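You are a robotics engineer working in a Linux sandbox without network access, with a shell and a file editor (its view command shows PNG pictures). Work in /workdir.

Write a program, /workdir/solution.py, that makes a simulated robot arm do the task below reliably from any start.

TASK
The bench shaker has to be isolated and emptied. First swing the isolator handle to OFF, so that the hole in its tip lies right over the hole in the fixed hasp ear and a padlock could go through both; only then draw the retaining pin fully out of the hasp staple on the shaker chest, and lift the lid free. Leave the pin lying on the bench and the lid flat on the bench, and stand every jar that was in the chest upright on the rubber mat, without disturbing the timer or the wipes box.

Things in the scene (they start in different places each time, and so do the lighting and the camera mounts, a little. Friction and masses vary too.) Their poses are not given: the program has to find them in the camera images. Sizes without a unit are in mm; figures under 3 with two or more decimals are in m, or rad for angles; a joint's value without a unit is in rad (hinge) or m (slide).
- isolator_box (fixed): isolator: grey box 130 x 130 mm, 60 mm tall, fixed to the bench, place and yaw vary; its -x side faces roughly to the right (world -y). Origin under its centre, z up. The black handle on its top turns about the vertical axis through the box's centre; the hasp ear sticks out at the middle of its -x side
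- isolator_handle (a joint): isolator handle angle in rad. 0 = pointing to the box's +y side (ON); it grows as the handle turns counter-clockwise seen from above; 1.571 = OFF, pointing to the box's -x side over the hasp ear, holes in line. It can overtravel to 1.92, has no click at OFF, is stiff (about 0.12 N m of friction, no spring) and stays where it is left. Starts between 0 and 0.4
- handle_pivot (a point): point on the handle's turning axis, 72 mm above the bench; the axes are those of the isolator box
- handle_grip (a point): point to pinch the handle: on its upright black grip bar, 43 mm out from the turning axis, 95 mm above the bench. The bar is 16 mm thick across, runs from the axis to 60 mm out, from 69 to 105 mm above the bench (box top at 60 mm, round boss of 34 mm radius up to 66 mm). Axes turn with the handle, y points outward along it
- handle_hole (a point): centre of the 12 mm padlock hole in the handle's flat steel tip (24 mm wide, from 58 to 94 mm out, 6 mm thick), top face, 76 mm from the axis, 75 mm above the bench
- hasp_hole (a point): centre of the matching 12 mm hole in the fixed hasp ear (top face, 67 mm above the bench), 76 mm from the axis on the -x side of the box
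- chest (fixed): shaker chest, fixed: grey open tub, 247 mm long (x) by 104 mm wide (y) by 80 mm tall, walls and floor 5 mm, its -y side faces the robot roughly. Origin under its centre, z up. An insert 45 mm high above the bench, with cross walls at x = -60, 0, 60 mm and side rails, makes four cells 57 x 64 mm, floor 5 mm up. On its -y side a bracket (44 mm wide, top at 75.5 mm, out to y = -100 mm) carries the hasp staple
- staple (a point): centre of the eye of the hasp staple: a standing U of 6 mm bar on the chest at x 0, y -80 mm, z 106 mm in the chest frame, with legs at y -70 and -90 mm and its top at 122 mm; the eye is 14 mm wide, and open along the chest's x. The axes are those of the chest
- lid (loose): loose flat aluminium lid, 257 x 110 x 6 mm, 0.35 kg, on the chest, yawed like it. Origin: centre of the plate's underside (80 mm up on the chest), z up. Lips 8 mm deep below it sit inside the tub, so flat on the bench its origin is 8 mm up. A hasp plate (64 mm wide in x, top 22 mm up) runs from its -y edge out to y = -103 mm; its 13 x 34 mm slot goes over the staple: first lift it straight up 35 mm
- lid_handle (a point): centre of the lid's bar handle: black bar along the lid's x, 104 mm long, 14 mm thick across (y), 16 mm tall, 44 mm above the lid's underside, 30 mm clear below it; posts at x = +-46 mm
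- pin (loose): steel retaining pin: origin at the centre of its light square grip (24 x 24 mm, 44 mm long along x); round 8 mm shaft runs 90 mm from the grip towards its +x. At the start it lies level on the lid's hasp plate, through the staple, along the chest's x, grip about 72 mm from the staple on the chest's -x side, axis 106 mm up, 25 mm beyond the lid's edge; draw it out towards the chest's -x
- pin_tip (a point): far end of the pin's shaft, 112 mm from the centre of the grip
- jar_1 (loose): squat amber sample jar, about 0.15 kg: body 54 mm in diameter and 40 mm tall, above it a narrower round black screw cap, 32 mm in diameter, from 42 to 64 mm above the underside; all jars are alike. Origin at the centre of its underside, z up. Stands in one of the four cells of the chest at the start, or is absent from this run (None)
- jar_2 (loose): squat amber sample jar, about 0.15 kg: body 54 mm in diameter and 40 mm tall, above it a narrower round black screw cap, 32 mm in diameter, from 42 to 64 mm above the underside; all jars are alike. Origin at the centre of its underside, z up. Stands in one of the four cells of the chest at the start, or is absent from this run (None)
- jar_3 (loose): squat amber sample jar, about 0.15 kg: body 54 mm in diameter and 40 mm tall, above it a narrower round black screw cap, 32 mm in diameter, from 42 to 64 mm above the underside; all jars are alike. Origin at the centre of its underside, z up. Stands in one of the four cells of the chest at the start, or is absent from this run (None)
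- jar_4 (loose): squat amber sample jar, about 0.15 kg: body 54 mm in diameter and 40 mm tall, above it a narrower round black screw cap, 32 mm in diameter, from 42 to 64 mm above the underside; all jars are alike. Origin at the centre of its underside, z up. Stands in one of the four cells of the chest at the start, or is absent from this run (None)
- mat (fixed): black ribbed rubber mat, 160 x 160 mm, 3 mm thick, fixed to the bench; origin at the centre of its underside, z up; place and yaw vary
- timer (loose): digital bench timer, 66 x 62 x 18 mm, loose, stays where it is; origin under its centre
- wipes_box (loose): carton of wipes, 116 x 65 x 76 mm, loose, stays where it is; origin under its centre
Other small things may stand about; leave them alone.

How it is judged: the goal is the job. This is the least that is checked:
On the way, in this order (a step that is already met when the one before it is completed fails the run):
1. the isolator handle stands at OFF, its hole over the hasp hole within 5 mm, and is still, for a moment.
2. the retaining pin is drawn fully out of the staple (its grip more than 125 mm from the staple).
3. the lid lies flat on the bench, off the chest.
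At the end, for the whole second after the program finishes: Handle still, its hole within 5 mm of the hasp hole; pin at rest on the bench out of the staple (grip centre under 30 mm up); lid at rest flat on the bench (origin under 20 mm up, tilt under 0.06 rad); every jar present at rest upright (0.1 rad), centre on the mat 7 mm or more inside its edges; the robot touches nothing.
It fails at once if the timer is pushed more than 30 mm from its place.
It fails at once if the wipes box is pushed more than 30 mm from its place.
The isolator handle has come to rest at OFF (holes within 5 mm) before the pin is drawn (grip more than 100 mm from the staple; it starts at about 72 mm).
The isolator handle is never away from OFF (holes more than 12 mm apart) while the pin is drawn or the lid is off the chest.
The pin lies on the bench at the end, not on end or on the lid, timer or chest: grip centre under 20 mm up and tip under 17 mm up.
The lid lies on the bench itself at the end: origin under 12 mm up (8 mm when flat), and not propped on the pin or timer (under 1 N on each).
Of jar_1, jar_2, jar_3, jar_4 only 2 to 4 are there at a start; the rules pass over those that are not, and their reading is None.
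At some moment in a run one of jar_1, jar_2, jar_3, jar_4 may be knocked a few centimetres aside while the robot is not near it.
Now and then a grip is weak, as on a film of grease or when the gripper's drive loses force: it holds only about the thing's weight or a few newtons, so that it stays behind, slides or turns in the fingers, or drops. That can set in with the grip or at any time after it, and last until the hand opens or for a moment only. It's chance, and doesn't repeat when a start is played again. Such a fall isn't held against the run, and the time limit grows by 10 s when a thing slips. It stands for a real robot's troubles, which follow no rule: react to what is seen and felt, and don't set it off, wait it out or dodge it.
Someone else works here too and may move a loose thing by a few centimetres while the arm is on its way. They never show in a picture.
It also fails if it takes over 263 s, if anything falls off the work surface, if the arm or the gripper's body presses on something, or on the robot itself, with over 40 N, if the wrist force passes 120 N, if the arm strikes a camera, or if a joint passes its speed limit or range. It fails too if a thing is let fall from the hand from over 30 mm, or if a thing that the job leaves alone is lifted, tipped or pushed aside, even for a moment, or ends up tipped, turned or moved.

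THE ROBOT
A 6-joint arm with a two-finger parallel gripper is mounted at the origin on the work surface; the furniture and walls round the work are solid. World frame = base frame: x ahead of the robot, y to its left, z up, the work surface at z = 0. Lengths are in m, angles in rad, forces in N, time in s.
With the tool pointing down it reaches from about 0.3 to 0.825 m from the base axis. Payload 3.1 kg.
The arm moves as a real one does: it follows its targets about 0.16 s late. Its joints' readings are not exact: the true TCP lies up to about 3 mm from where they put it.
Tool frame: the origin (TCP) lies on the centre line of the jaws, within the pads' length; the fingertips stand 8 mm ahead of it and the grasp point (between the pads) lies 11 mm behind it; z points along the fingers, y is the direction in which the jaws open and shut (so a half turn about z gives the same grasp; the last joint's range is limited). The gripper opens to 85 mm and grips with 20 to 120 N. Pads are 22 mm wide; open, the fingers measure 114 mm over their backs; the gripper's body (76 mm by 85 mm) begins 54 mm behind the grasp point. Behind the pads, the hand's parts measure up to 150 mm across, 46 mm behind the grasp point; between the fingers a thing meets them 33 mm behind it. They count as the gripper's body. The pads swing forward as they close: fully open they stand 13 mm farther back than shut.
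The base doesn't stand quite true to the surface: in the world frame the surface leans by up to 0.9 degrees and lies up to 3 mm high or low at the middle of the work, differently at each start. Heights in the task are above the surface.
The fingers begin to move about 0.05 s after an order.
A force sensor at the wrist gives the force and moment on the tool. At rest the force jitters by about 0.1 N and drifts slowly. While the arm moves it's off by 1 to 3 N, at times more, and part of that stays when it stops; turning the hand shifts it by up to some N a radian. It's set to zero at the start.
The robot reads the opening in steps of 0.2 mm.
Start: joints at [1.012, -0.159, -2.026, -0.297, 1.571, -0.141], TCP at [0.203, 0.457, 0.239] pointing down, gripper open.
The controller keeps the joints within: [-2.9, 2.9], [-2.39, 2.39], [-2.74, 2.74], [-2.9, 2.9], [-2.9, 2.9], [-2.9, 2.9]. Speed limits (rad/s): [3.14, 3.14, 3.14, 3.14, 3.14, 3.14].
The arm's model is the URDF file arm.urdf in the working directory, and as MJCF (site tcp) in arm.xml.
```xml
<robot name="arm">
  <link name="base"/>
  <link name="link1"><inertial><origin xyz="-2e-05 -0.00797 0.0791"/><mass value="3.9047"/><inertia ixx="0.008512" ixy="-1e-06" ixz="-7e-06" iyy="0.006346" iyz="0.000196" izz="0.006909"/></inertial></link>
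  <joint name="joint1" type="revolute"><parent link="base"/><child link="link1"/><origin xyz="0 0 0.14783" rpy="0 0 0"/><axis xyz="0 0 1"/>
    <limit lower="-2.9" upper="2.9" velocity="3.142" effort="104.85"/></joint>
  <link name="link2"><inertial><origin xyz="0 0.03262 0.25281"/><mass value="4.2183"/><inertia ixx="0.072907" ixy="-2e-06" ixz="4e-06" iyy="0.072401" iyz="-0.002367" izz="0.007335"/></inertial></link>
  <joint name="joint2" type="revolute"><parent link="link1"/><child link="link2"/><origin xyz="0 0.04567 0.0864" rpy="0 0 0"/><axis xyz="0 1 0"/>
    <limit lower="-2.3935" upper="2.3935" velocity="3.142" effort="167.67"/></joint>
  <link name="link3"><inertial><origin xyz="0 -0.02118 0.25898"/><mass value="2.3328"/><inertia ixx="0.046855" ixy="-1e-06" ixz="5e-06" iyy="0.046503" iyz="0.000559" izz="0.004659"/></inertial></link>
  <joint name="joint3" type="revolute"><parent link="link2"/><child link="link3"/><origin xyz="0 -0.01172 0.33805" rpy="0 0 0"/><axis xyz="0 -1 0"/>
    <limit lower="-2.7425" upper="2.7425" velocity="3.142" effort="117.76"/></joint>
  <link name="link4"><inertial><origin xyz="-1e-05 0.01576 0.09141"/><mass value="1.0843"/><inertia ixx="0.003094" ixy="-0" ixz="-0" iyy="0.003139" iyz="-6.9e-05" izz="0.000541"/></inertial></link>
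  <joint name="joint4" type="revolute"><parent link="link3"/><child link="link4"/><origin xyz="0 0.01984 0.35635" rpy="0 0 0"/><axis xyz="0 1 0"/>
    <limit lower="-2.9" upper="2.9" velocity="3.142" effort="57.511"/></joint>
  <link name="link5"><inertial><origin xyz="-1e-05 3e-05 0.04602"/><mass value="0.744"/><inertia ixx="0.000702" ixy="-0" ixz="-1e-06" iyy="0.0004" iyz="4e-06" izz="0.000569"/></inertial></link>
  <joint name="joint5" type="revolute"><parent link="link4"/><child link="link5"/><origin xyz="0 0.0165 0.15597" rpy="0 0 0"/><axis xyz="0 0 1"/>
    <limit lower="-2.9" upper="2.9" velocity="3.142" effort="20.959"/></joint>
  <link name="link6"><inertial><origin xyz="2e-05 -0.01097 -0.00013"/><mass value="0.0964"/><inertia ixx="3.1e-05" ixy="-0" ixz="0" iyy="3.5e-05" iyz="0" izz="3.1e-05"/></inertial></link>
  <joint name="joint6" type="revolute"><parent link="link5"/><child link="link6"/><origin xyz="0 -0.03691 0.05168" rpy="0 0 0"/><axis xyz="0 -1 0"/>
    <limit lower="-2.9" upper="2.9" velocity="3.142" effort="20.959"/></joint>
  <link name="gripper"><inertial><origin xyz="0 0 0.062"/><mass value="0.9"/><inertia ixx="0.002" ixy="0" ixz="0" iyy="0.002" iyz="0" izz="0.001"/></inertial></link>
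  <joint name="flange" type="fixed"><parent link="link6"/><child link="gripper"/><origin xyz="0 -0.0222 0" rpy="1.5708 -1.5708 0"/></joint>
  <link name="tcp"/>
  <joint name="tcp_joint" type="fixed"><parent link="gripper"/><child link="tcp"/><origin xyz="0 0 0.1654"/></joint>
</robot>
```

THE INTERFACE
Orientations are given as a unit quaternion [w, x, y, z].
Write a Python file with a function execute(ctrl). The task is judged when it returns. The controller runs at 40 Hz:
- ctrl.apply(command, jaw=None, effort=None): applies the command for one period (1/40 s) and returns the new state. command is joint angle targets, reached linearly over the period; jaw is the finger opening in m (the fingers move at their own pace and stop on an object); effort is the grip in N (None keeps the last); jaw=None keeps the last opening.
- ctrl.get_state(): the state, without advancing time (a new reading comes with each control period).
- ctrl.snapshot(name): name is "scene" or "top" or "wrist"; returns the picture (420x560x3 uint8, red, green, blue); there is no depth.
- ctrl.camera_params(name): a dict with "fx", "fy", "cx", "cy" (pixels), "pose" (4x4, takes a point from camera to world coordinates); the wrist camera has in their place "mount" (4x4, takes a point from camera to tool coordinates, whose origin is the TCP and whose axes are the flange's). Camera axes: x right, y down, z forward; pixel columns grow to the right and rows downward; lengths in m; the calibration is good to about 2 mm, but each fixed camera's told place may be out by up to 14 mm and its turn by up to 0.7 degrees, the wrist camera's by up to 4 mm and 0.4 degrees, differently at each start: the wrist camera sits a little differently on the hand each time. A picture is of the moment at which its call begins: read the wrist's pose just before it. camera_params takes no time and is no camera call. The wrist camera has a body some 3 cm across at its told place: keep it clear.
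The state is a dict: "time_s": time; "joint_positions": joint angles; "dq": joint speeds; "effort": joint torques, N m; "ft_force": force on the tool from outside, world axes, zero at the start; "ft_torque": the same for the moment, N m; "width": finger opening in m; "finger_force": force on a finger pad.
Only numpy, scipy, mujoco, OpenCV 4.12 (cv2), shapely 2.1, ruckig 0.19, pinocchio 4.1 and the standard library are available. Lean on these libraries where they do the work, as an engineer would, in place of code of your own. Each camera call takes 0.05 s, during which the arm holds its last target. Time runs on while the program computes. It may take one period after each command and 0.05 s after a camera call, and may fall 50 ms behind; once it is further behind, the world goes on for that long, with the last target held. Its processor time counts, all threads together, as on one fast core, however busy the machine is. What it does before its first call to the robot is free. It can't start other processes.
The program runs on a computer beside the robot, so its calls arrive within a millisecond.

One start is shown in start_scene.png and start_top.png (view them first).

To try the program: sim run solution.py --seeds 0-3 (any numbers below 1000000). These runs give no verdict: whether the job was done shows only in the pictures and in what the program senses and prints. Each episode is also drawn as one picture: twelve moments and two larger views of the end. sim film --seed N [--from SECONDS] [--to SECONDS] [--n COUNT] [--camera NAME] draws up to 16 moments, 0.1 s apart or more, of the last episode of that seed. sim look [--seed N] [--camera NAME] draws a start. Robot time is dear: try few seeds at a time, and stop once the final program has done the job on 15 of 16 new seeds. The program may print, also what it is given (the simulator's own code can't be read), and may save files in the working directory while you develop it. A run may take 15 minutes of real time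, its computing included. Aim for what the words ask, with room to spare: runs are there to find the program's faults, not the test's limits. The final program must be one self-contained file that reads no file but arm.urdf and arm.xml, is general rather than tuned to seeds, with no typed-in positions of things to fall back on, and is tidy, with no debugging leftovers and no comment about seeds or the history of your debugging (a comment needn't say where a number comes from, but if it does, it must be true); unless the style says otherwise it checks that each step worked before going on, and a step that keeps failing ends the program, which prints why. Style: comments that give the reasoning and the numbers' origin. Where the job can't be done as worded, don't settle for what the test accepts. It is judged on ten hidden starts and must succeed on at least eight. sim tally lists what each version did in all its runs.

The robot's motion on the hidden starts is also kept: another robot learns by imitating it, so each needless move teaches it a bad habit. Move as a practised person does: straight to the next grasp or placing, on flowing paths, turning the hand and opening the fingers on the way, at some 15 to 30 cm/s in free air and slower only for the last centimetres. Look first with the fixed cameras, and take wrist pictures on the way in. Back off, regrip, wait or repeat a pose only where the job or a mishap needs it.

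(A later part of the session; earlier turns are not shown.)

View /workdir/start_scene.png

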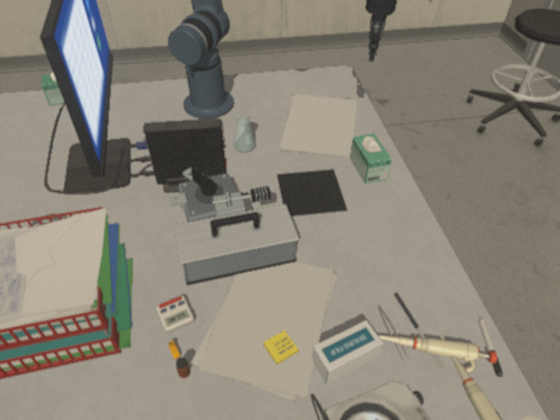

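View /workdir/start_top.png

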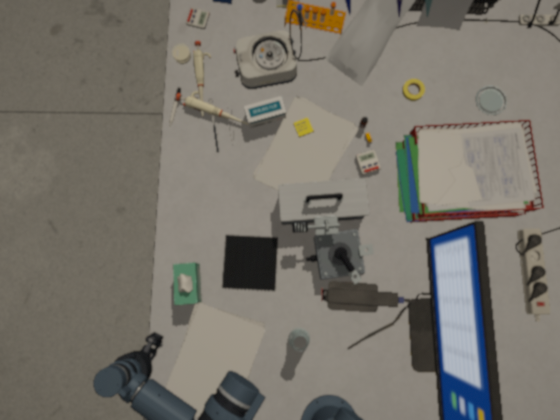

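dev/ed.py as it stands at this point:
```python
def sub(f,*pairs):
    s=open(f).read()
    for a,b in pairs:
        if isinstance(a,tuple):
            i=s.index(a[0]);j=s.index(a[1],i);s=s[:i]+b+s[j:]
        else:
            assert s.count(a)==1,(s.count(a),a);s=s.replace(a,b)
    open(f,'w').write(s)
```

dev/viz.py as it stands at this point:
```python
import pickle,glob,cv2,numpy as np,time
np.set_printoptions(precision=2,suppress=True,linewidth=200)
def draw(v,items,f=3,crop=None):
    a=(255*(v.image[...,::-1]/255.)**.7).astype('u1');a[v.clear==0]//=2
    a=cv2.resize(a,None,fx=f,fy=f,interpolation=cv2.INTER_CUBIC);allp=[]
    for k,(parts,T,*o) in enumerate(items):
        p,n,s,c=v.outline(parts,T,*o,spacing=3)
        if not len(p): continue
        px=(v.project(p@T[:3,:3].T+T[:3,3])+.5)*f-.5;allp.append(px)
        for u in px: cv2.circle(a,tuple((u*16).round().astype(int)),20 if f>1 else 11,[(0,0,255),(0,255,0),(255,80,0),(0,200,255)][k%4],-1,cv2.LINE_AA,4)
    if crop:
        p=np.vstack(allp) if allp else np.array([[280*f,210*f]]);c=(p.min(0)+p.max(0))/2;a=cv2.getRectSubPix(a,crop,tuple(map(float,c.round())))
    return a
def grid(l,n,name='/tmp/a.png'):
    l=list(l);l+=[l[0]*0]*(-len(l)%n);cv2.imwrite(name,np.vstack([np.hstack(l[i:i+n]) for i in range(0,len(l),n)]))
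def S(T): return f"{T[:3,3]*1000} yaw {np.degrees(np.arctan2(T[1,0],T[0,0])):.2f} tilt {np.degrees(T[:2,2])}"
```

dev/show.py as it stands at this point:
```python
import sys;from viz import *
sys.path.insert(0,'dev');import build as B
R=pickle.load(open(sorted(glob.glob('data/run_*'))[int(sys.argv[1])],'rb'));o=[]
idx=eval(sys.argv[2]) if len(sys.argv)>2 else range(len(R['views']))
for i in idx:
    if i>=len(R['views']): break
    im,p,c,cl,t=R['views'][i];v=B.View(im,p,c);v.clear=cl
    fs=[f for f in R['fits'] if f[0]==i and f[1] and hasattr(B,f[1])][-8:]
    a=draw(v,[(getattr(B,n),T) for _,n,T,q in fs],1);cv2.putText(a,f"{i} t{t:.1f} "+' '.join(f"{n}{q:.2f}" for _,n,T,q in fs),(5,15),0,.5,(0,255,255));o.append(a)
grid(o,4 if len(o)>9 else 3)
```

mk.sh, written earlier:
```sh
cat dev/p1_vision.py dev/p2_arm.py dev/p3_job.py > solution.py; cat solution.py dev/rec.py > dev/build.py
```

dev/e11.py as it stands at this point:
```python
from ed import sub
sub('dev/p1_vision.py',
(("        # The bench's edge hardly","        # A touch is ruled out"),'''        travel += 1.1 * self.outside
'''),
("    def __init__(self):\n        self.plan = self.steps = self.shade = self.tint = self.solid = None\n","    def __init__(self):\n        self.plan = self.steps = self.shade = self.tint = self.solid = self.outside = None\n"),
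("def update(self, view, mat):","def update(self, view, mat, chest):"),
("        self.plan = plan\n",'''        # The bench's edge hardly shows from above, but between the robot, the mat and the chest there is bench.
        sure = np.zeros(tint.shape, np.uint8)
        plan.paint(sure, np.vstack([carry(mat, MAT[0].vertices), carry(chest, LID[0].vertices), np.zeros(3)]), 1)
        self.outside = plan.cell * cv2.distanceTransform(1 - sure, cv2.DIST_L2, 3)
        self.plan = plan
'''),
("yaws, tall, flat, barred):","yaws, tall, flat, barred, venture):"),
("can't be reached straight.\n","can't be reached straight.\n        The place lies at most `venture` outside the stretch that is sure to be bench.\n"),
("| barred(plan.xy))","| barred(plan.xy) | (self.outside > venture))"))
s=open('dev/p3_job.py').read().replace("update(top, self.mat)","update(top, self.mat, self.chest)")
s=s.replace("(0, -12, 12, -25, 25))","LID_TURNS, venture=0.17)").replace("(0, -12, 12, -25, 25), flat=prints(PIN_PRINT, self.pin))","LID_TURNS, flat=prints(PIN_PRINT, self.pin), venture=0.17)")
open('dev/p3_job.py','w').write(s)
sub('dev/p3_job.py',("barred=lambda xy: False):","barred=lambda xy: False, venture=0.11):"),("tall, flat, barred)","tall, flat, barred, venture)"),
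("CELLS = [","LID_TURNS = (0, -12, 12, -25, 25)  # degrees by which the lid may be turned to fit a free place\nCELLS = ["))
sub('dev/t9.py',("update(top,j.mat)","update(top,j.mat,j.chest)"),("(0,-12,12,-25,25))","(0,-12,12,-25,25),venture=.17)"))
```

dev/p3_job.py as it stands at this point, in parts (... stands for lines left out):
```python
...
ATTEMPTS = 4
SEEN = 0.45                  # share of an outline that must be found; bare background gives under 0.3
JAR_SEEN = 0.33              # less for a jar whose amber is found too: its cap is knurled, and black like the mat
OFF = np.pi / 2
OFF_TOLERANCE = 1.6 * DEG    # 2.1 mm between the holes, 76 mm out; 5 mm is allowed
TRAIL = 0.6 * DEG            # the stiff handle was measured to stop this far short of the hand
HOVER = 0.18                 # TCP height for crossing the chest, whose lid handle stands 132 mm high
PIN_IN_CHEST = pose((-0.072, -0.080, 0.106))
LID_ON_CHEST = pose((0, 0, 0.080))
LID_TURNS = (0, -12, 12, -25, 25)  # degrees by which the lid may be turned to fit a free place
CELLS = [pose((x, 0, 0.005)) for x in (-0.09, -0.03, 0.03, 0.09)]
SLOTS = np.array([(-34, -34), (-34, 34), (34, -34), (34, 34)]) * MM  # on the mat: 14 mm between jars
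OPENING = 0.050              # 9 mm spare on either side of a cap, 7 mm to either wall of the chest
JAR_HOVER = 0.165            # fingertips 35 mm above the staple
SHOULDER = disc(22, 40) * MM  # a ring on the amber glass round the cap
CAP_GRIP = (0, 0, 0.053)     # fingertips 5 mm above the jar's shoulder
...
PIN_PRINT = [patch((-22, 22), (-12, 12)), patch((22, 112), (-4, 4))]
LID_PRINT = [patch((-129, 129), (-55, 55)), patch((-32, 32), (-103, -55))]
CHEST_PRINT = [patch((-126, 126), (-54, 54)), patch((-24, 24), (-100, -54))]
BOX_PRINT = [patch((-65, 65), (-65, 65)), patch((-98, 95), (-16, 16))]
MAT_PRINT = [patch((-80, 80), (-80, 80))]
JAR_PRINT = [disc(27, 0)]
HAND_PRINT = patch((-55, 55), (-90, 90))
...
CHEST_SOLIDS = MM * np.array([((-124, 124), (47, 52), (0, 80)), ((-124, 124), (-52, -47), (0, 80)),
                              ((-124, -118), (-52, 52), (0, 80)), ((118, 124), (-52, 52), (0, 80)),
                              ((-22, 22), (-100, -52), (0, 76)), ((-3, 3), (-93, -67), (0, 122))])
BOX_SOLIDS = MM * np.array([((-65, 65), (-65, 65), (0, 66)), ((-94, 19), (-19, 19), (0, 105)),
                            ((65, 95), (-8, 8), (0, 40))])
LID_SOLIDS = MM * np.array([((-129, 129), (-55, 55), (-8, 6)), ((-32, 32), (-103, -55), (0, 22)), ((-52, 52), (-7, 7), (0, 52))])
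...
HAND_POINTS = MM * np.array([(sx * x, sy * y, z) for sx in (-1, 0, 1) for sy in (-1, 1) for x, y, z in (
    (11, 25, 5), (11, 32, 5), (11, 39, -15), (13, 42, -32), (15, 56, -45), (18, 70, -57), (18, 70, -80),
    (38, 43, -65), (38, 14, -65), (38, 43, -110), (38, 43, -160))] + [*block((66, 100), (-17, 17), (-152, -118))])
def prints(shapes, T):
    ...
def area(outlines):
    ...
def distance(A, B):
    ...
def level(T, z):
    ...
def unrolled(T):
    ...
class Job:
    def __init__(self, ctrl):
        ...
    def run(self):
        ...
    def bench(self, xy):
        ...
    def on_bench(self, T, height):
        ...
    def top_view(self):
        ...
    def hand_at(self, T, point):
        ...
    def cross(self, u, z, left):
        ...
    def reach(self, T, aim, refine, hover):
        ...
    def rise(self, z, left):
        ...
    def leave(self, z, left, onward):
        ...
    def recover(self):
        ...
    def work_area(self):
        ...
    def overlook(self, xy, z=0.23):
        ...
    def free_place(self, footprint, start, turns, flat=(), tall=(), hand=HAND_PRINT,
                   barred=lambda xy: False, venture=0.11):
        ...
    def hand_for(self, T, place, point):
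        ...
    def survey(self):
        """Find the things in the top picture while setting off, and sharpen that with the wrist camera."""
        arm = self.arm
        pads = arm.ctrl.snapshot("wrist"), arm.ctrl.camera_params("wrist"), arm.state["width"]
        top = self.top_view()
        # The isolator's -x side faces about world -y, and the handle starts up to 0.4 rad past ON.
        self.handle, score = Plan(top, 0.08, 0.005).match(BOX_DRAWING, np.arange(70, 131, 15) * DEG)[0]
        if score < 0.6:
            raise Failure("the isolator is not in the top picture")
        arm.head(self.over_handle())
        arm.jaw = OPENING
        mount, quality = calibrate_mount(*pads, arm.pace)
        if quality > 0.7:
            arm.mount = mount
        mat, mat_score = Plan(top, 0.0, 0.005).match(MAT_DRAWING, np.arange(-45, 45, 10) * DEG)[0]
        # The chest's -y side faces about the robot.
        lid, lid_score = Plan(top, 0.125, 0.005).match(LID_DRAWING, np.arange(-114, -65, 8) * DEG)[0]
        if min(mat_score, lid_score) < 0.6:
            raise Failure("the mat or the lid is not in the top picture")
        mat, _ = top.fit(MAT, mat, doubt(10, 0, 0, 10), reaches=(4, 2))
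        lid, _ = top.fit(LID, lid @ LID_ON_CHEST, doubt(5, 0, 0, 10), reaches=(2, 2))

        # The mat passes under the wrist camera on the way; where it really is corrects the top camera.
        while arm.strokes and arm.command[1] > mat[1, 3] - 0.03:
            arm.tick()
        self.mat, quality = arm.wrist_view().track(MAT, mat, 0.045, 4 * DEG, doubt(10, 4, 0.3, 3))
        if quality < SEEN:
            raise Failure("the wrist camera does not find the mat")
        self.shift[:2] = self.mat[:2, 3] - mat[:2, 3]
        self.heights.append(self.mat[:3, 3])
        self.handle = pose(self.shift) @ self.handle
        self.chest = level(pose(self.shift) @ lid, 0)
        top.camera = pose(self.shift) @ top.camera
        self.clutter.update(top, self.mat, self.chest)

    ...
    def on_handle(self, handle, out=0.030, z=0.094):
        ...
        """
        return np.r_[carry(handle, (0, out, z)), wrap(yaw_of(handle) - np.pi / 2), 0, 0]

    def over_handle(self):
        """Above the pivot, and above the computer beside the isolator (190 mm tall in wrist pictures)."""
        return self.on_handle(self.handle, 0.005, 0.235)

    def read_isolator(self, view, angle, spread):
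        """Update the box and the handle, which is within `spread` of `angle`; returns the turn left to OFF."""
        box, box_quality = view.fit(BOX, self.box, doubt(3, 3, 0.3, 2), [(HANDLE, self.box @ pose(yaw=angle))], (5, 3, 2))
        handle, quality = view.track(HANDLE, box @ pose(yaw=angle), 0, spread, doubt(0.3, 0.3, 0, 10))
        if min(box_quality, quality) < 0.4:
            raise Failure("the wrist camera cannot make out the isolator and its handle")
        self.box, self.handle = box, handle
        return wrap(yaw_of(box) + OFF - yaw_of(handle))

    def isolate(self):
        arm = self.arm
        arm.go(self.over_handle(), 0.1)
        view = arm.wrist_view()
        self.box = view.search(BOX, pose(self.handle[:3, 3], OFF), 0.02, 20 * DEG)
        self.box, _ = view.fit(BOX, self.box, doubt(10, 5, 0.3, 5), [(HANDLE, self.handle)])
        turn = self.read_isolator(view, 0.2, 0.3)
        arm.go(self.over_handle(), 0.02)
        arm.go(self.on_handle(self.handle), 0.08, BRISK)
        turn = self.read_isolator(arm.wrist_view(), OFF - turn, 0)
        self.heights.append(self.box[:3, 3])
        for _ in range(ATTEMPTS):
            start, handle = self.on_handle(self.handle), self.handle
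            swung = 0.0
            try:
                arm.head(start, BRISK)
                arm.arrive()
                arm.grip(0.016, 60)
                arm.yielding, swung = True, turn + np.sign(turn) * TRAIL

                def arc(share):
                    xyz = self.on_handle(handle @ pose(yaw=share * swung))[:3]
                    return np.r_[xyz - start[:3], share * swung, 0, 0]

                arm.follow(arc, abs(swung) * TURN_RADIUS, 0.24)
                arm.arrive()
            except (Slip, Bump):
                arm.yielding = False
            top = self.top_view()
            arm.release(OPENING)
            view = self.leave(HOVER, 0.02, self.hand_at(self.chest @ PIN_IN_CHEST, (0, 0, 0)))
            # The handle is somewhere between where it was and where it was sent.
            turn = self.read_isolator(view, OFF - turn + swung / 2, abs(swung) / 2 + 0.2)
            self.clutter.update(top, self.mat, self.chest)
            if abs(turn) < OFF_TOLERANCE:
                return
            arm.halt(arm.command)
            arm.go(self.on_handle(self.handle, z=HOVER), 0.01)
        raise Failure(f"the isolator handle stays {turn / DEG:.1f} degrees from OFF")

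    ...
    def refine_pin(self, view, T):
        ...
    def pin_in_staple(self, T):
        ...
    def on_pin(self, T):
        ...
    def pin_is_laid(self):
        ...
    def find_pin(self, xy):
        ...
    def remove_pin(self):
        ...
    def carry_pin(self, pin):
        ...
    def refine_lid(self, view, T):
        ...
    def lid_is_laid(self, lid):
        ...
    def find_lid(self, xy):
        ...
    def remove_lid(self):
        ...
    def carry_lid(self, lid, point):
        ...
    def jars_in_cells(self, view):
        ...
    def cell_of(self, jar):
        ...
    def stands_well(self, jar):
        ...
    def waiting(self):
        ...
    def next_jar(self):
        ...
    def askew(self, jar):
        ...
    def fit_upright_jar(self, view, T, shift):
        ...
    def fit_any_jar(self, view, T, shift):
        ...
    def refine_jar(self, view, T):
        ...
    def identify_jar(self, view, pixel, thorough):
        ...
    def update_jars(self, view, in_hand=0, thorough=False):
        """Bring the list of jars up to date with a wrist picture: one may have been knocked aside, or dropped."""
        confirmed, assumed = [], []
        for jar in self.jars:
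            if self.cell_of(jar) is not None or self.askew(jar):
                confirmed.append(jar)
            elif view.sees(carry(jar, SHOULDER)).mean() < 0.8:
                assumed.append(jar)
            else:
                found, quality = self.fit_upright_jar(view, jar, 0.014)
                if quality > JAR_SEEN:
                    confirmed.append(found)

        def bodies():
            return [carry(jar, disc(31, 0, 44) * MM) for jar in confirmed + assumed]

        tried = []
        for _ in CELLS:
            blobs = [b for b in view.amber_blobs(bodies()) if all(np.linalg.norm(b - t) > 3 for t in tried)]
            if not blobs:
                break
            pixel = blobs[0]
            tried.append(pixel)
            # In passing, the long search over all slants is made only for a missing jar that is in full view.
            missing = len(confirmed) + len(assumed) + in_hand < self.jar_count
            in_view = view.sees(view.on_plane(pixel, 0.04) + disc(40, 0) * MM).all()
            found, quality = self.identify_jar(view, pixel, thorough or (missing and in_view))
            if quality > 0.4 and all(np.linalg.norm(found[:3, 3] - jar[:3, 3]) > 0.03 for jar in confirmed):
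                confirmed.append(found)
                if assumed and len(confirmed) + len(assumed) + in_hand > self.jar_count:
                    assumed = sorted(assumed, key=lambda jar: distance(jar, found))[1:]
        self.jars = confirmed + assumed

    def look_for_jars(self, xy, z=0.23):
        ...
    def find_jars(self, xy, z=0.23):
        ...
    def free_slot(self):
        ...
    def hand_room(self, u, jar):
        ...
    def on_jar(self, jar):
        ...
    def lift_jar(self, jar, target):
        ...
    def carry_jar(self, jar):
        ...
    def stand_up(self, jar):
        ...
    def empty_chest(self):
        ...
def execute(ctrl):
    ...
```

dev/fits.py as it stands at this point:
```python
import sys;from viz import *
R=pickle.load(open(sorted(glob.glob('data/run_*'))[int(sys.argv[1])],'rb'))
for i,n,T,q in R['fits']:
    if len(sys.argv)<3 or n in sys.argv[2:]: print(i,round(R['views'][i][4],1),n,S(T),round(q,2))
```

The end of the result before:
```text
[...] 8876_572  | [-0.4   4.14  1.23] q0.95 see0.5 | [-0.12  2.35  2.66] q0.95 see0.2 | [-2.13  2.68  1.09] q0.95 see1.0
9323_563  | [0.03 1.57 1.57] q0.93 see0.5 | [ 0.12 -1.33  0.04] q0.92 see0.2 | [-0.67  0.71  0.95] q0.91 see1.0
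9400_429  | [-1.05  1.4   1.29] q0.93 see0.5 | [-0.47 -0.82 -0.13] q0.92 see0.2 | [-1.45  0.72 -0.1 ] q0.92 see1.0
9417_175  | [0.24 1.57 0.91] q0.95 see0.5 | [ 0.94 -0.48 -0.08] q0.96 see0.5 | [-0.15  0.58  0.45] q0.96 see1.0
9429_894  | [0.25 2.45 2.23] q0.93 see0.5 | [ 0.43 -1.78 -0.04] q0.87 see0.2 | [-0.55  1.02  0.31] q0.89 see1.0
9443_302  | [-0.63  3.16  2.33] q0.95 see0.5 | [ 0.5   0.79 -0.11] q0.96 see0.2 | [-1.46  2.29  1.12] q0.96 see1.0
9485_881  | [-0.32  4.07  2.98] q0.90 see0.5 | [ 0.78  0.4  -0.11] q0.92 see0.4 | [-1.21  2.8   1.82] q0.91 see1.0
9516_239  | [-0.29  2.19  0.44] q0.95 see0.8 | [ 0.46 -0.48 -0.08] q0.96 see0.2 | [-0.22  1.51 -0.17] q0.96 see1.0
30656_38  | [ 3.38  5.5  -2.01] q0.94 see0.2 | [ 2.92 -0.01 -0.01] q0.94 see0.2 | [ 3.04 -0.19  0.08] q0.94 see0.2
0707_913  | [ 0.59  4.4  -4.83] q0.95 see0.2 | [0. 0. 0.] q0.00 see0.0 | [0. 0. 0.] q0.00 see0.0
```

```bash
cd /workdir && cat > dev/e13.py <<'E'
from ed import sub
sub('dev/p3_job.py',
(('    def read_isolator(','        self.heights.append(self.box[:3, 3])'),'''    def fit_isolator(self, view, angle, spread, shift):
        """The box and the handle, which is within `spread` of `angle`, and the poorer quality of the two."""
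        box, box_quality = view.track(BOX, self.box, shift, 3 * DEG, doubt(3, 3, 0.3, 2), [(HANDLE, self.box @ pose(yaw=angle))])
        handle, quality = view.track(HANDLE, box @ pose(yaw=angle), 0, spread, doubt(0.3, 0.3, 0, 10))
        return box, handle, min(box_quality, quality)

    def read_isolator(self, view, angle, spread):
        """Update the box and the handle; returns the turn left to OFF.  An unclear picture is retaken from rest."""
        box, handle, quality = self.fit_isolator(view, angle, spread, 0.01)
        if quality < SEEN:
            self.arm.halt(self.arm.command)
            box, handle, quality = self.fit_isolator(self.overlook(self.box[:2, 3]), angle, spread + 0.3, 0.03)
        if quality < SEEN:
            raise Failure("the wrist camera cannot make out the isolator and its handle")
        self.box, self.handle = box, handle
        return wrap(yaw_of(box) + OFF - yaw_of(handle))

    def isolate(self):
        arm = self.arm
        # This picture, at full speed, is blurred and only steers the approach; the one on the way down counts.
        arm.go(self.over_handle(), 0.1)
        view = arm.wrist_view()
        self.box = view.search(BOX, pose(self.handle[:3, 3], OFF), 0.02, 20 * DEG)
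        self.box, _ = view.fit(BOX, self.box, doubt(10, 5, 0.3, 5), [(HANDLE, self.handle)])
        self.box, self.handle, _ = self.fit_isolator(view, 0.2, 0.3, 0.005)
        arm.go(self.over_handle(), 0.02)
        arm.go(self.on_handle(self.handle), 0.08, BRISK)
        turn = self.read_isolator(arm.wrist_view(), 0.2, 0.3)
'''),
('''        self.chest = level(pose(self.shift) @ lid, 0)
''','''        self.chest = level(pose(self.shift) @ lid, 0)
        self.lid = self.chest @ LID_ON_CHEST
'''),
('''                if quality > JAR_SEEN:
                    confirmed.append(found)
''','''                if quality > JAR_SEEN:
                    confirmed.append(found)
                elif not thorough and view.amber_share(carry(jar, SHOULDER)) > 0.7:
                    assumed.append(jar)  # blurred by the hand's motion, but in its place
'''))
E
PYTHONPATH=dev:$PYTHONPATH python dev/e13.py && sh dev/mk.sh && cat > dev/q4.py <<'E'
import sys;from viz import *
import build as B
from build import *
def V(R,i):
    im,p,c,cl,t=R['views'][i];v=B.View(im,p,c);v.clear=cl;return v
for f in sorted(glob.glob('data/run_*'))[1:]:
    R=pickle.load(open(f,'rb'));j=Job.__new__(Job)
    j.box=[x for x in R['fits'] if x[0]==3 and x[1]=='BOX'][0][2]
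    t0=time.process_time()
    j.box,h,q=j.fit_isolator(V(R,3),.2,.3,.005);a=lambda:wrap(yaw_of(h)-yaw_of(j.box))/DEG
    s=f"{a():.1f} q{q:.2f} {time.process_time()-t0:.2f}s"
    if len(R['views'])>4:
        t0=time.process_time();j.box,h,q=j.fit_isolator(V(R,4),.2,.3,.01);s+=f" | {a():.1f} q{q:.2f} {time.process_time()-t0:.2f}s"
    if len(R['views'])>6:
        a0=a()*DEG;sw=OFF-a0;j.box,h,q=j.fit_isolator(V(R,6),a0+sw/2,sw/2+.2,.01);s+=f" | {a():.1f} q{q:.2f}"
    print(f[-12:-4],s)
E
python dev/q4.py
```

View /workdir/pics/film_38_201.png

View /workdir/pics/film_38_202.png

```text
99226924 6.5 q0.60 0.04s | 6.1 q0.76 0.04s | 89.6 q0.65
99227254 6.5 q0.60 0.04s | 6.1 q0.76 0.04s | 89.5 q0.61
99227608 19.0 q0.72 0.04s | 19.0 q0.59 0.04s | 89.0 q0.68
99227615 13.6 q0.65 0.04s | 14.0 q0.64 0.04s | 89.4 q0.64
99227620 10.7 q0.71 0.04s | 10.4 q0.74 0.04s | 89.4 q0.71
99227625 17.6 q0.75 0.04s | 17.6 q0.79 0.04s | 89.6 q0.69
99227904 7.5 q0.70 0.04s | 7.2 q0.79 0.04s | 90.0 q0.69
99228068 7.5 q0.70 0.04s | 7.1 q0.79 0.04s | 90.0 q0.69
8319_490 6.4 q0.72 0.04s | 6.1 q0.68 0.05s | 90.0 q0.67
8387_195 15.5 q0.72 0.04s | 16.5 q0.69 0.04s | 90.1 q0.71
8869_553 6.4 q0.71 0.04s | 6.1 q0.68 0.04s | 90.0 q0.68
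8876_572 15.5 q0.72 0.03s | 16.5 q0.68 0.04s | 90.1 q0.70
9323_563 0.9 q0.65 0.03s | 0.6 q0.59 0.04s | 89.8 q0.65
9400_429 4.4 q0.63 0.03s | 4.4 q0.72 0.04s | 90.0 q0.66
9417_175 21.4 q0.77 0.04s | 21.6 q0.80 0.04s | 90.0 q0.75
9429_894 3.2 q0.57 0.05s | 2.8 q0.69 0.05s | 89.9 q0.65
9443_302 17.8 q0.68 0.04s | 18.6 q0.73 0.04s | 90.0 q0.73
9485_881 14.5 q0.63 0.05s | 14.8 q0.67 0.05s | 90.1 q0.62
9516_239 18.7 q0.75 0.05s | 18.8 q0.79 0.05s | 90.0 q0.67
30656_38 11.8 q0.75 0.05s | 12.1 q0.62 0.04s | 90.0 q0.52
0707_913 0.5 q0.63 0.04s | 0.3 q0.75 0.05s | 90.3 q0.66
31013_45 14.6 q0.30 0.05s
1024_215 0.4 q0.44 0.05s | 1.2 q0.64 0.05s
```

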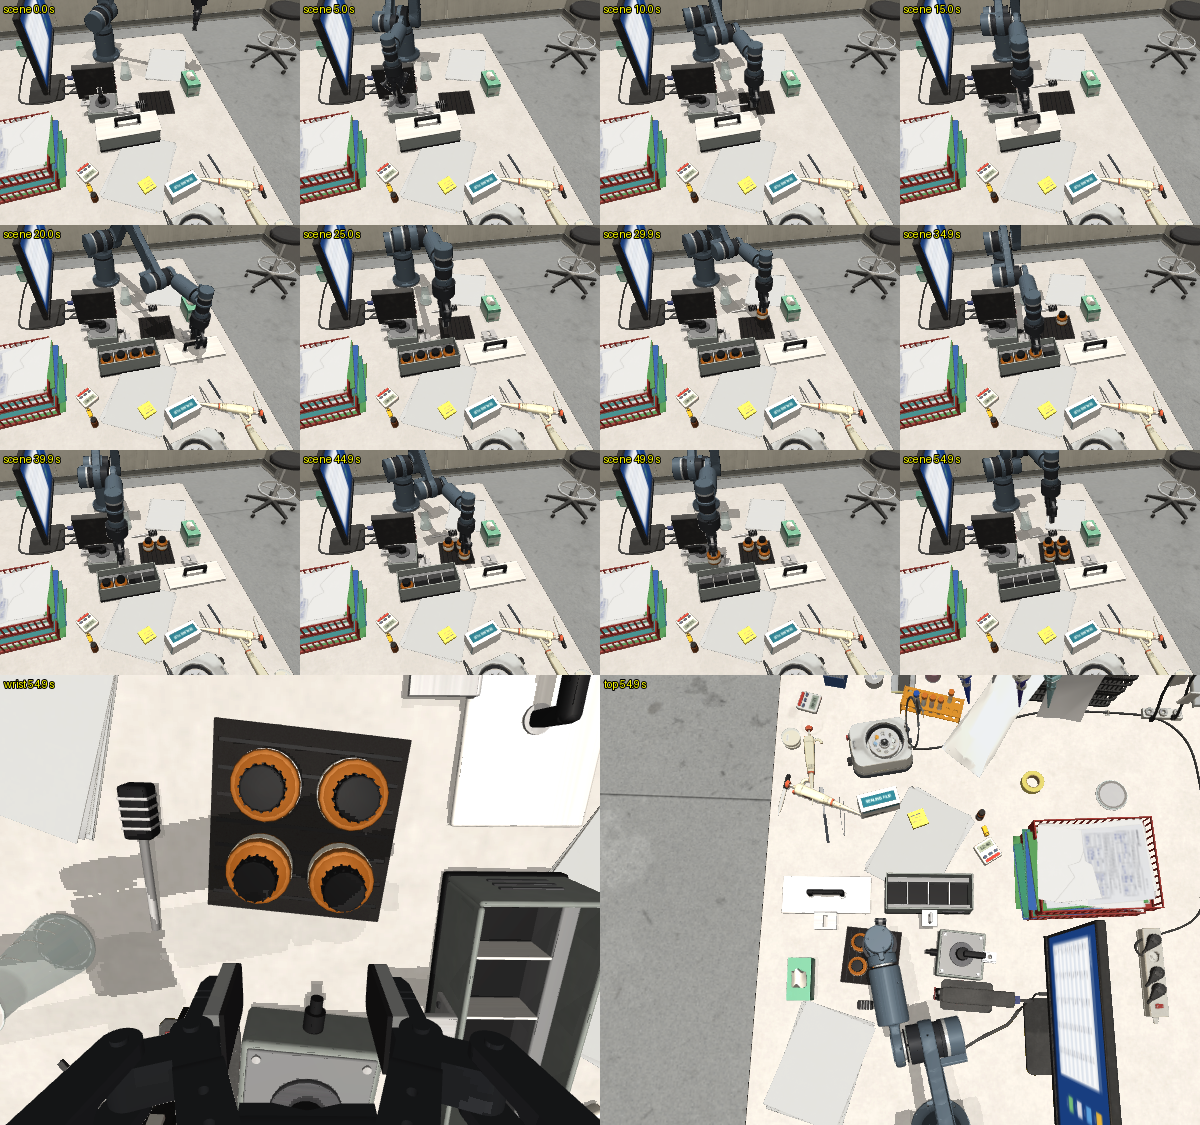

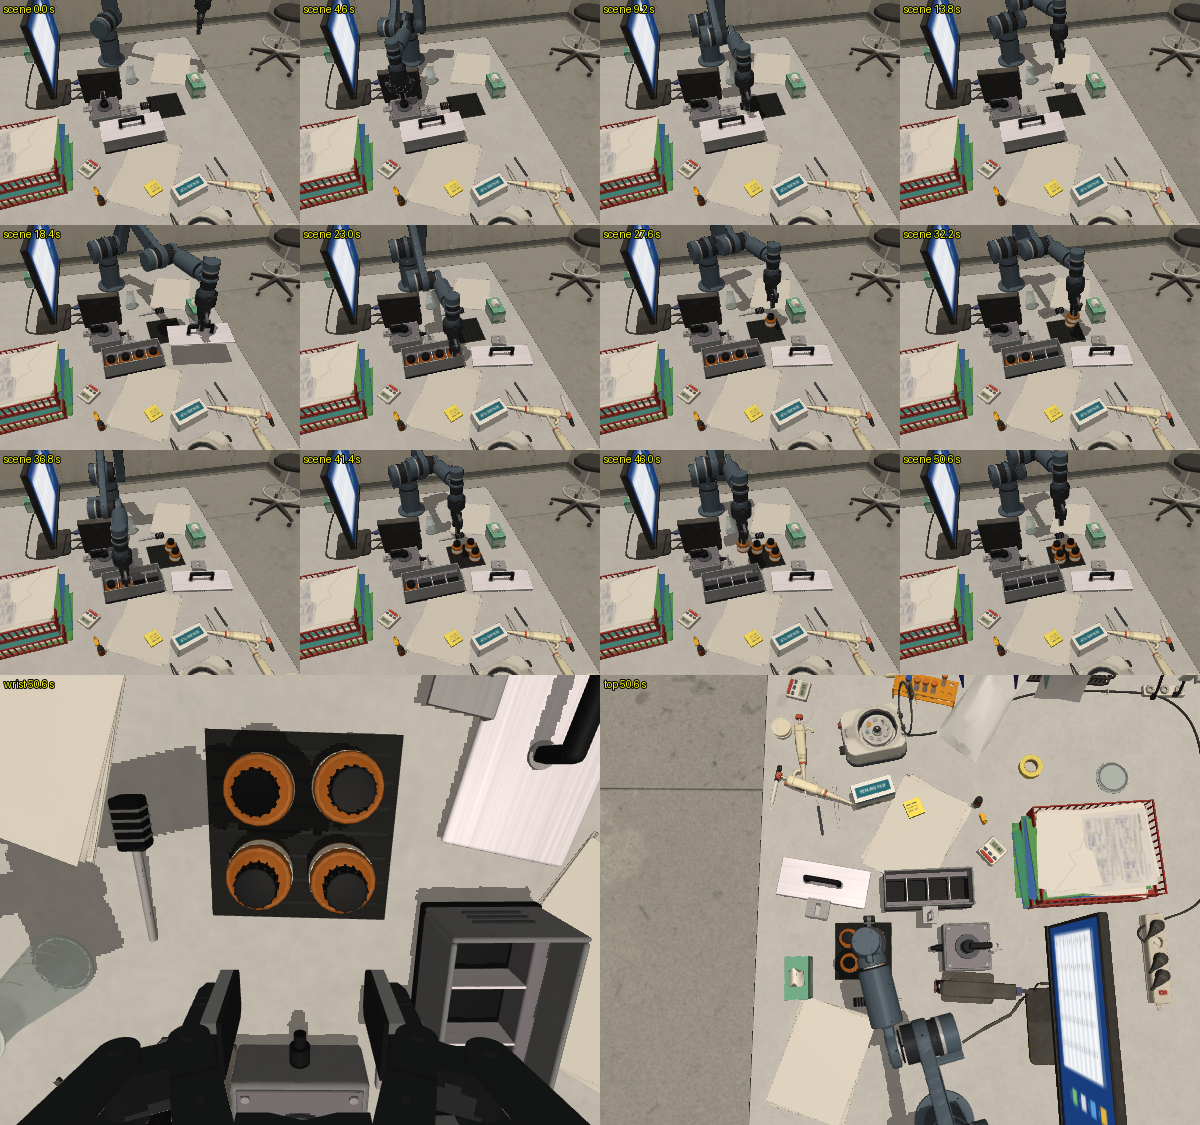

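```bash
cd /workdir && sim run dev/build.py --seeds 201 && python dev/fits.py -1 LID PIN BOX HANDLE MAT && python dev/show.py -1 'range(7,16)' && sim run dev/build.py --seeds 200,203
```

View /tmp/a.png

```text
seed 201: ran (50.18 s, 0.11 s of it while the program computed)
  peaks (forces smoothed over 0.04 s; joint_speed as a share of its limit): {'wrist_N': 16.06, 'joint_speed': 0.44}; upsets: ['jar_3 knocked at 10.8 s']
  printed:
    7.0 isolate 89.93
    13.2 remove_pin [325.4 214.5   7.7] yaw -90.15 tilt [-0.4 -4.7]
    20.6 remove_lid ('[636.9 338.3   3.3] yaw -89.18 tilt [ 0.3 -0.1]', 4)
    48.7 find_jars ['[426.  170.7  -4.2] yaw -0.00 tilt [-0.  0.]', '[431.7 239.8  -2.4] yaw 0.00 tilt [-0.  0.]', '[499.6 233.6  -1.7] yaw 0.00 tilt [-0.  0.]', '[494.  161.1  -2.5] yaw -0.00 tilt [-0.  0.]']
    48.7 empty_chest [[-33.0, -34.0, 1.0], [-33.0, 36.0, 3.0], [35.0, 35.0, 4.0], [36.0, -37.0, 3.0]]
    Done: isolator OFF, pin and lid on the bench, 4 jars on the mat.
    data/run_1799231231_400.pkl
seed 201 drawn, picture: /workdir/pics/film_41_201.png
1 run
0 0 MAT [460.65 214.31  -0.  ] yaw -4.11 tilt [0. 0.] 0.92
0 0 LID [641.42  54.18  80.  ] yaw -89.14 tilt [-0.  0.] 0.72
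2 1.5 MAT [461.67 201.29  -5.4 ] yaw -5.01 tilt [-0.07 -0.05] 0.95
3 2.1 BOX [470.22 -50.27  -7.24] yaw 84.81 tilt [-0.14 -0.32] 0.72
3 2.1 BOX [470.31 -50.18  -7.3 ] yaw 84.87 tilt [-0.25 -0.52] 0.76
3 2.1 HANDLE [470.15 -50.21  -7.28] yaw 95.38 tilt [-0.25 -0.52] 0.7
4 3.1 BOX [471.05 -48.77  -7.12] yaw 84.86 tilt [-0.51 -0.49] 0.71
4 3.1 HANDLE [470.67 -48.72  -6.98] yaw 95.38 tilt [-0.52 -0.48] 0.83
6 6.8 BOX [471.36 -48.06  -7.55] yaw 84.90 tilt [-0.58 -0.55] 0.59
6 6.8 HANDLE [470.84 -48.47  -7.42] yaw 174.83 tilt [-0.1  -0.79] 0.71
7 8.1 LID [643.01  42.06  74.11] yaw -89.64 tilt [0.2 0.2] 0.76
7 8.1 PIN [562.31 111.05 100.29] yaw -89.21 tilt [-0.29  0.05] 0.85
8 13.1 PIN [325.42 214.55   7.74] yaw -90.15 tilt [-0.35 -4.73] 0.88
9 14.9 LID [643.19  42.37  72.46] yaw -89.17 tilt [ 0.63 -0.99] 0.87
12 20.4 LID [636.89 338.29   3.26] yaw -89.18 tilt [ 0.34 -0.1 ] 0.84
seed 200: ran (50.06 s, 0.06 s of it while the program computed)
  peaks (forces smoothed over 0.04 s; joint_speed as a share of its limit): {'wrist_N': 16.63, 'joint_speed': 0.45}
  printed:
    7.0 isolate 89.99
    13.1 remove_pin [318.7 208.4   9.3] yaw -94.90 tilt [-0.7 -4.3]
    20.6 remove_lid ('[642.6 341.6   6. ] yaw -94.99 tilt [ 0.5 -0.4]', 4)
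    48.6 find_jars ['[423.4 173.6  -1.1] yaw 0.00 tilt [0. 0.]', '[423.8 241.5   2.3] yaw -0.00 tilt [0. 0.]', '[4.908e+02 2.422e+02 1.000e-01] yaw 0.00 tilt [-0.  0.]', '[491.8 174.2  -1.8] yaw 0.00 tilt [-0. -0.]']
    48.6 empty_chest [[-34.0, -31.0, 4.0], [-33.0, 36.0, 8.0], [34.0, 36.0, 5.0], [34.0, -32.0, 3.0]]
    Done: isolator OFF, pin and lid on the bench, 4 jars on the mat.
    data/run_1799231362_547.pkl
seed 203: ran (49.99 s, 0.07 s of it while the program computed)
  peaks (forces smoothed over 0.04 s; joint_speed as a share of its limit): {'wrist_N': 21.42, 'joint_speed': 0.43}; upsets: ['jar_4 knocked at 13.7 s']
  printed:
    7.2 isolate 90.44
    13.3 remove_pin [318.8 274.9  12.2] yaw -94.99 tilt [ 0.1 -4.3]
    20.8 remove_lid ('[654.3 334.5   6.1] yaw -94.70 tilt [0.3 0.8]', 4)
    48.5 find_jars ['[425.9 236.6   4.5] yaw -0.00 tilt [0. 0.]', '[432.2 170.8   2. ] yaw -0.00 tilt [0. 0.]', '[492.8 244.6   3.2] yaw -0.00 tilt [-0.  0.]', '[500.2 174.9  -0. ] yaw -0.00 tilt [-0.  0.]']
    48.5 empty_chest [[-33.0, 36.0, 8.0], [-33.0, -30.0, 6.0], [34.0, 37.0, 7.0], [35.0, -33.0, 4.0]]
    Done: isolator OFF, pin and lid on the bench, 4 jars on the mat.
    data/run_1799231366_355.pkl
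seed 200 drawn, picture: /workdir/pics/film_43_200.png
seed 203 drawn, picture: /workdir/pics/film_43_203.png
2 run
```

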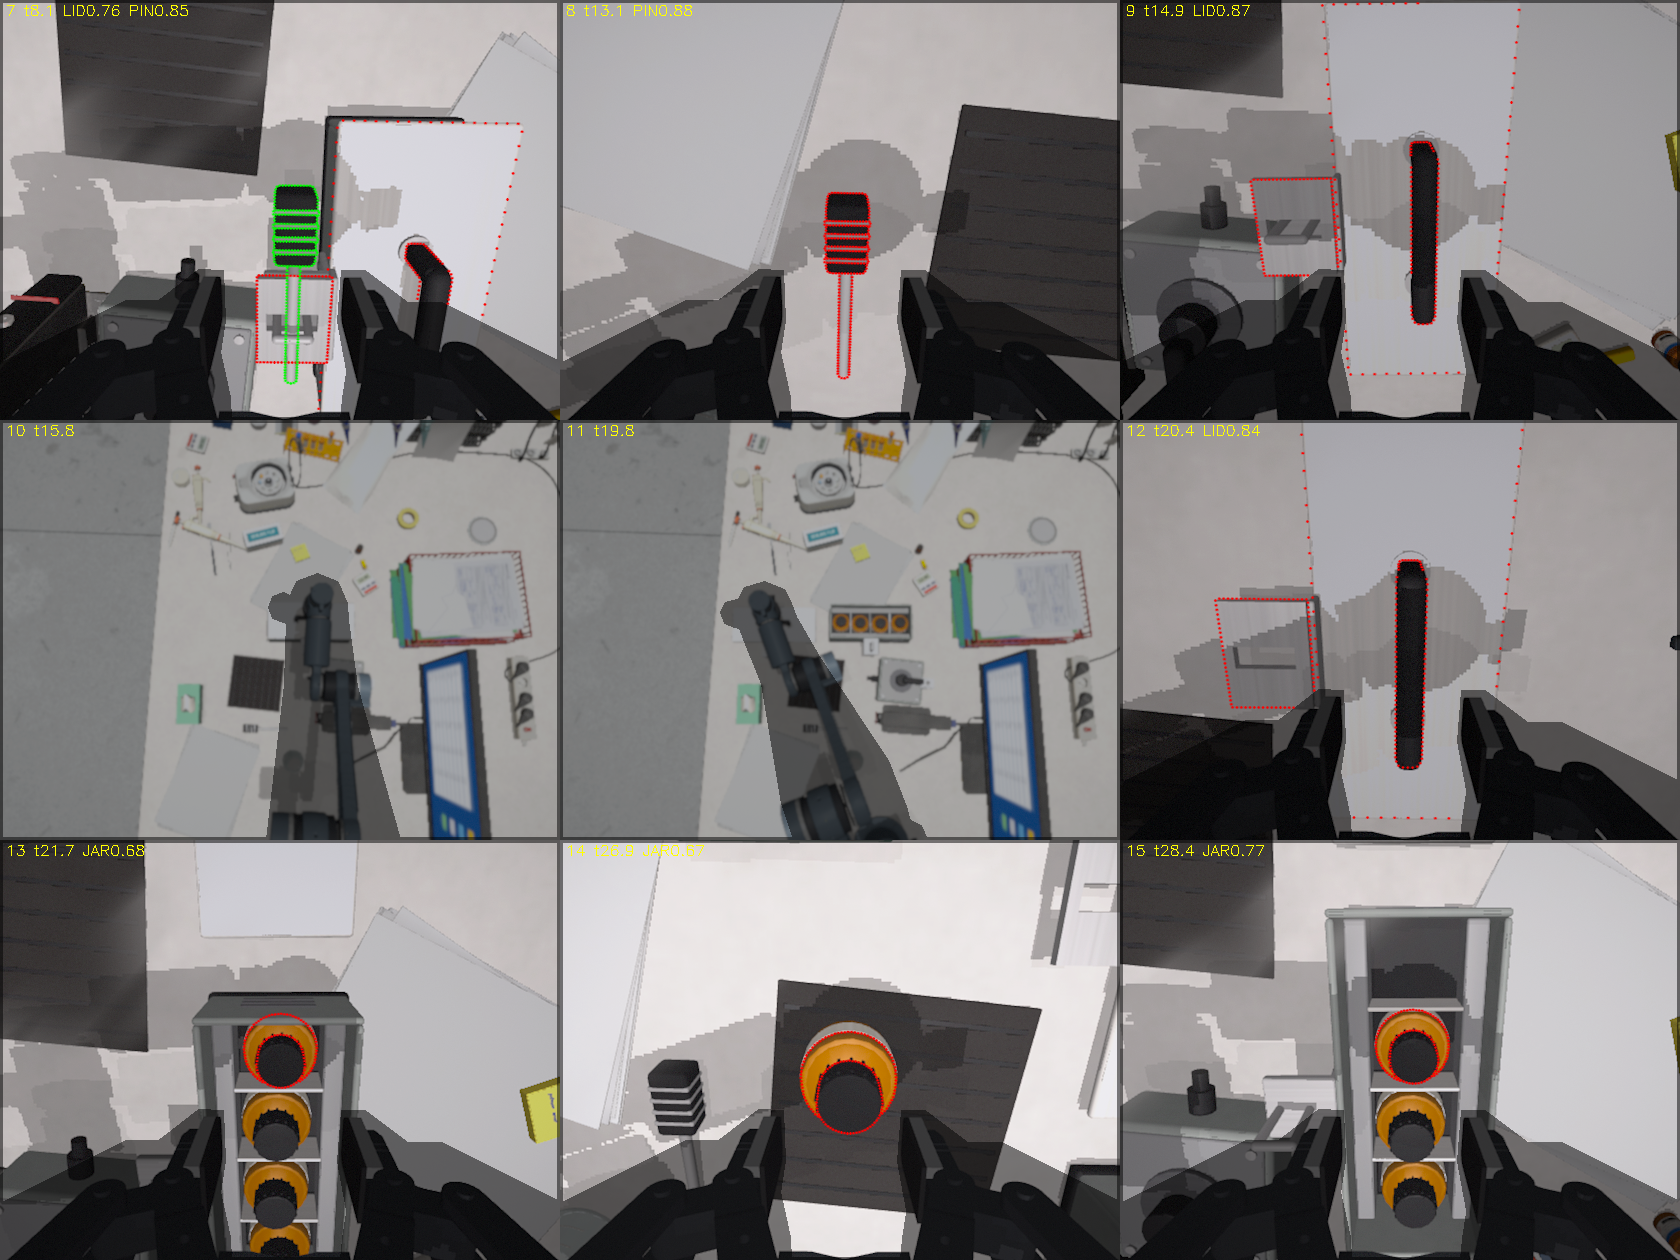

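```bash
cd /workdir && cat > dev/q5.py <<'E'
import sys;from viz import *
import build as B
from build import *
for f in sorted(glob.glob('data/run_*'))[2:]:
    R=pickle.load(open(f,'rb'));j=Job.__new__(Job)
    g=lambda i,n:[x[2] for x in R['fits'] if x[0]==i and x[1]==n][-1]
    try:
        j.heights=[g(2,'MAT')[:3,3],g(4,'BOX')[:3,3]];p=g(8,'PIN');gr,tip=carry(p,[(0,0,0),(.112,0,0)]);fl=j.bench(gr[:2])
        j.heights.append(g(9,'LID')[:3,3]-(0,0,.08));l=g(12,'LID')
        print(f[-12:-4],f"grip {(gr[2]-fl)*1e3:.1f} tip {(tip[2]-fl)*1e3:.1f} lid {(l[2,3]-j.bench(l[:2,3]))*1e3:.1f} tilt {tilt_of(l)/DEG:.1f}",'jars',[round((x[2][2,3]-g(2,'MAT')[2,3])*1e3) for x in R['fits'] if x[1]=='JAR' and x[0]==len(R['views'])-2],'gap to mat/chest',[round(1e3*area(prints(LID_PRINT,l)).distance(area(prints(s,T)))) for s,T in((MAT_PRINT,g(2,'MAT')),(CHEST_PRINT[:1],g(9,'LID')))])
    except IndexError: pass
E
python dev/q5.py
```

```text
99227254 grip 16.4 tip 8.0 lid 7.7 tilt 1.1 jars [3] gap to mat/chest [30, 35]
99227608 grip 12.7 tip 3.6 lid 8.9 tilt 0.7 jars [6, 4] gap to mat/chest [19, 38]
99227615 grip 15.0 tip 6.4 lid 9.7 tilt 1.4 jars [6, 5, 3] gap to mat/chest [32, 33]
99227620 grip 15.3 tip 5.5 lid 9.0 tilt 1.3 jars [4, 4, 4, 3] gap to mat/chest [31, 34]
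99227625 grip 16.5 tip 8.1 lid 7.5 tilt 1.5 jars [4, 3, 4, 3] gap to mat/chest [24, 42]
99228068 grip 16.6 tip 7.8 lid 7.6 tilt 1.4 jars [4, 3] gap to mat/chest [20, 41]
8387_195 grip 16.9 tip 8.9 lid 8.1 tilt 0.9 jars [3] gap to mat/chest [27, 27]
8869_553 grip 15.3 tip 5.2 lid 10.8 tilt 1.0 jars [3, 4, 3] gap to mat/chest [45, 41]
8876_572 grip 16.7 tip 8.2 lid 9.0 tilt 0.9 jars [4, 3] gap to mat/chest [24, 23]
9323_563 grip 14.3 tip 4.8 lid 8.9 tilt 0.7 jars [5, 5] gap to mat/chest [27, 32]
9400_429 grip 13.9 tip 5.7 lid 7.0 tilt 1.9 jars [5, 5] gap to mat/chest [26, 23]
9417_175 grip 13.9 tip 5.9 lid 9.0 tilt 0.7 jars [6, 3, 4] gap to mat/chest [32, 31]
9429_894 grip 16.4 tip 5.8 lid 7.2 tilt 1.5 jars [4, 7, 4, 3] gap to mat/chest [27, 40]
9443_302 grip 16.1 tip 7.2 lid 9.4 tilt 1.1 jars [5, 8, 6, 3] gap to mat/chest [28, 29]
9485_881 grip 19.6 tip 8.4 lid 9.1 tilt 1.4 jars [5, 4] gap to mat/chest [32, 36]
9516_239 grip 16.3 tip 6.4 lid 8.5 tilt 1.4 jars [2, 4, 5, 3] gap to mat/chest [31, 35]
1231_400 grip 13.4 tip 4.2 lid 9.2 tilt 0.4 jars [1, 3, 4, 3] gap to mat/chest [29, 41]
1362_547 grip 14.1 tip 5.7 lid 10.4 tilt 0.6 jars [4, 8, 5, 3] gap to mat/chest [32, 36]
1366_355 grip 15.8 tip 7.4 lid 9.3 tilt 0.9 jars [8, 6, 7, 4] gap to mat/chest [24, 45]
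```

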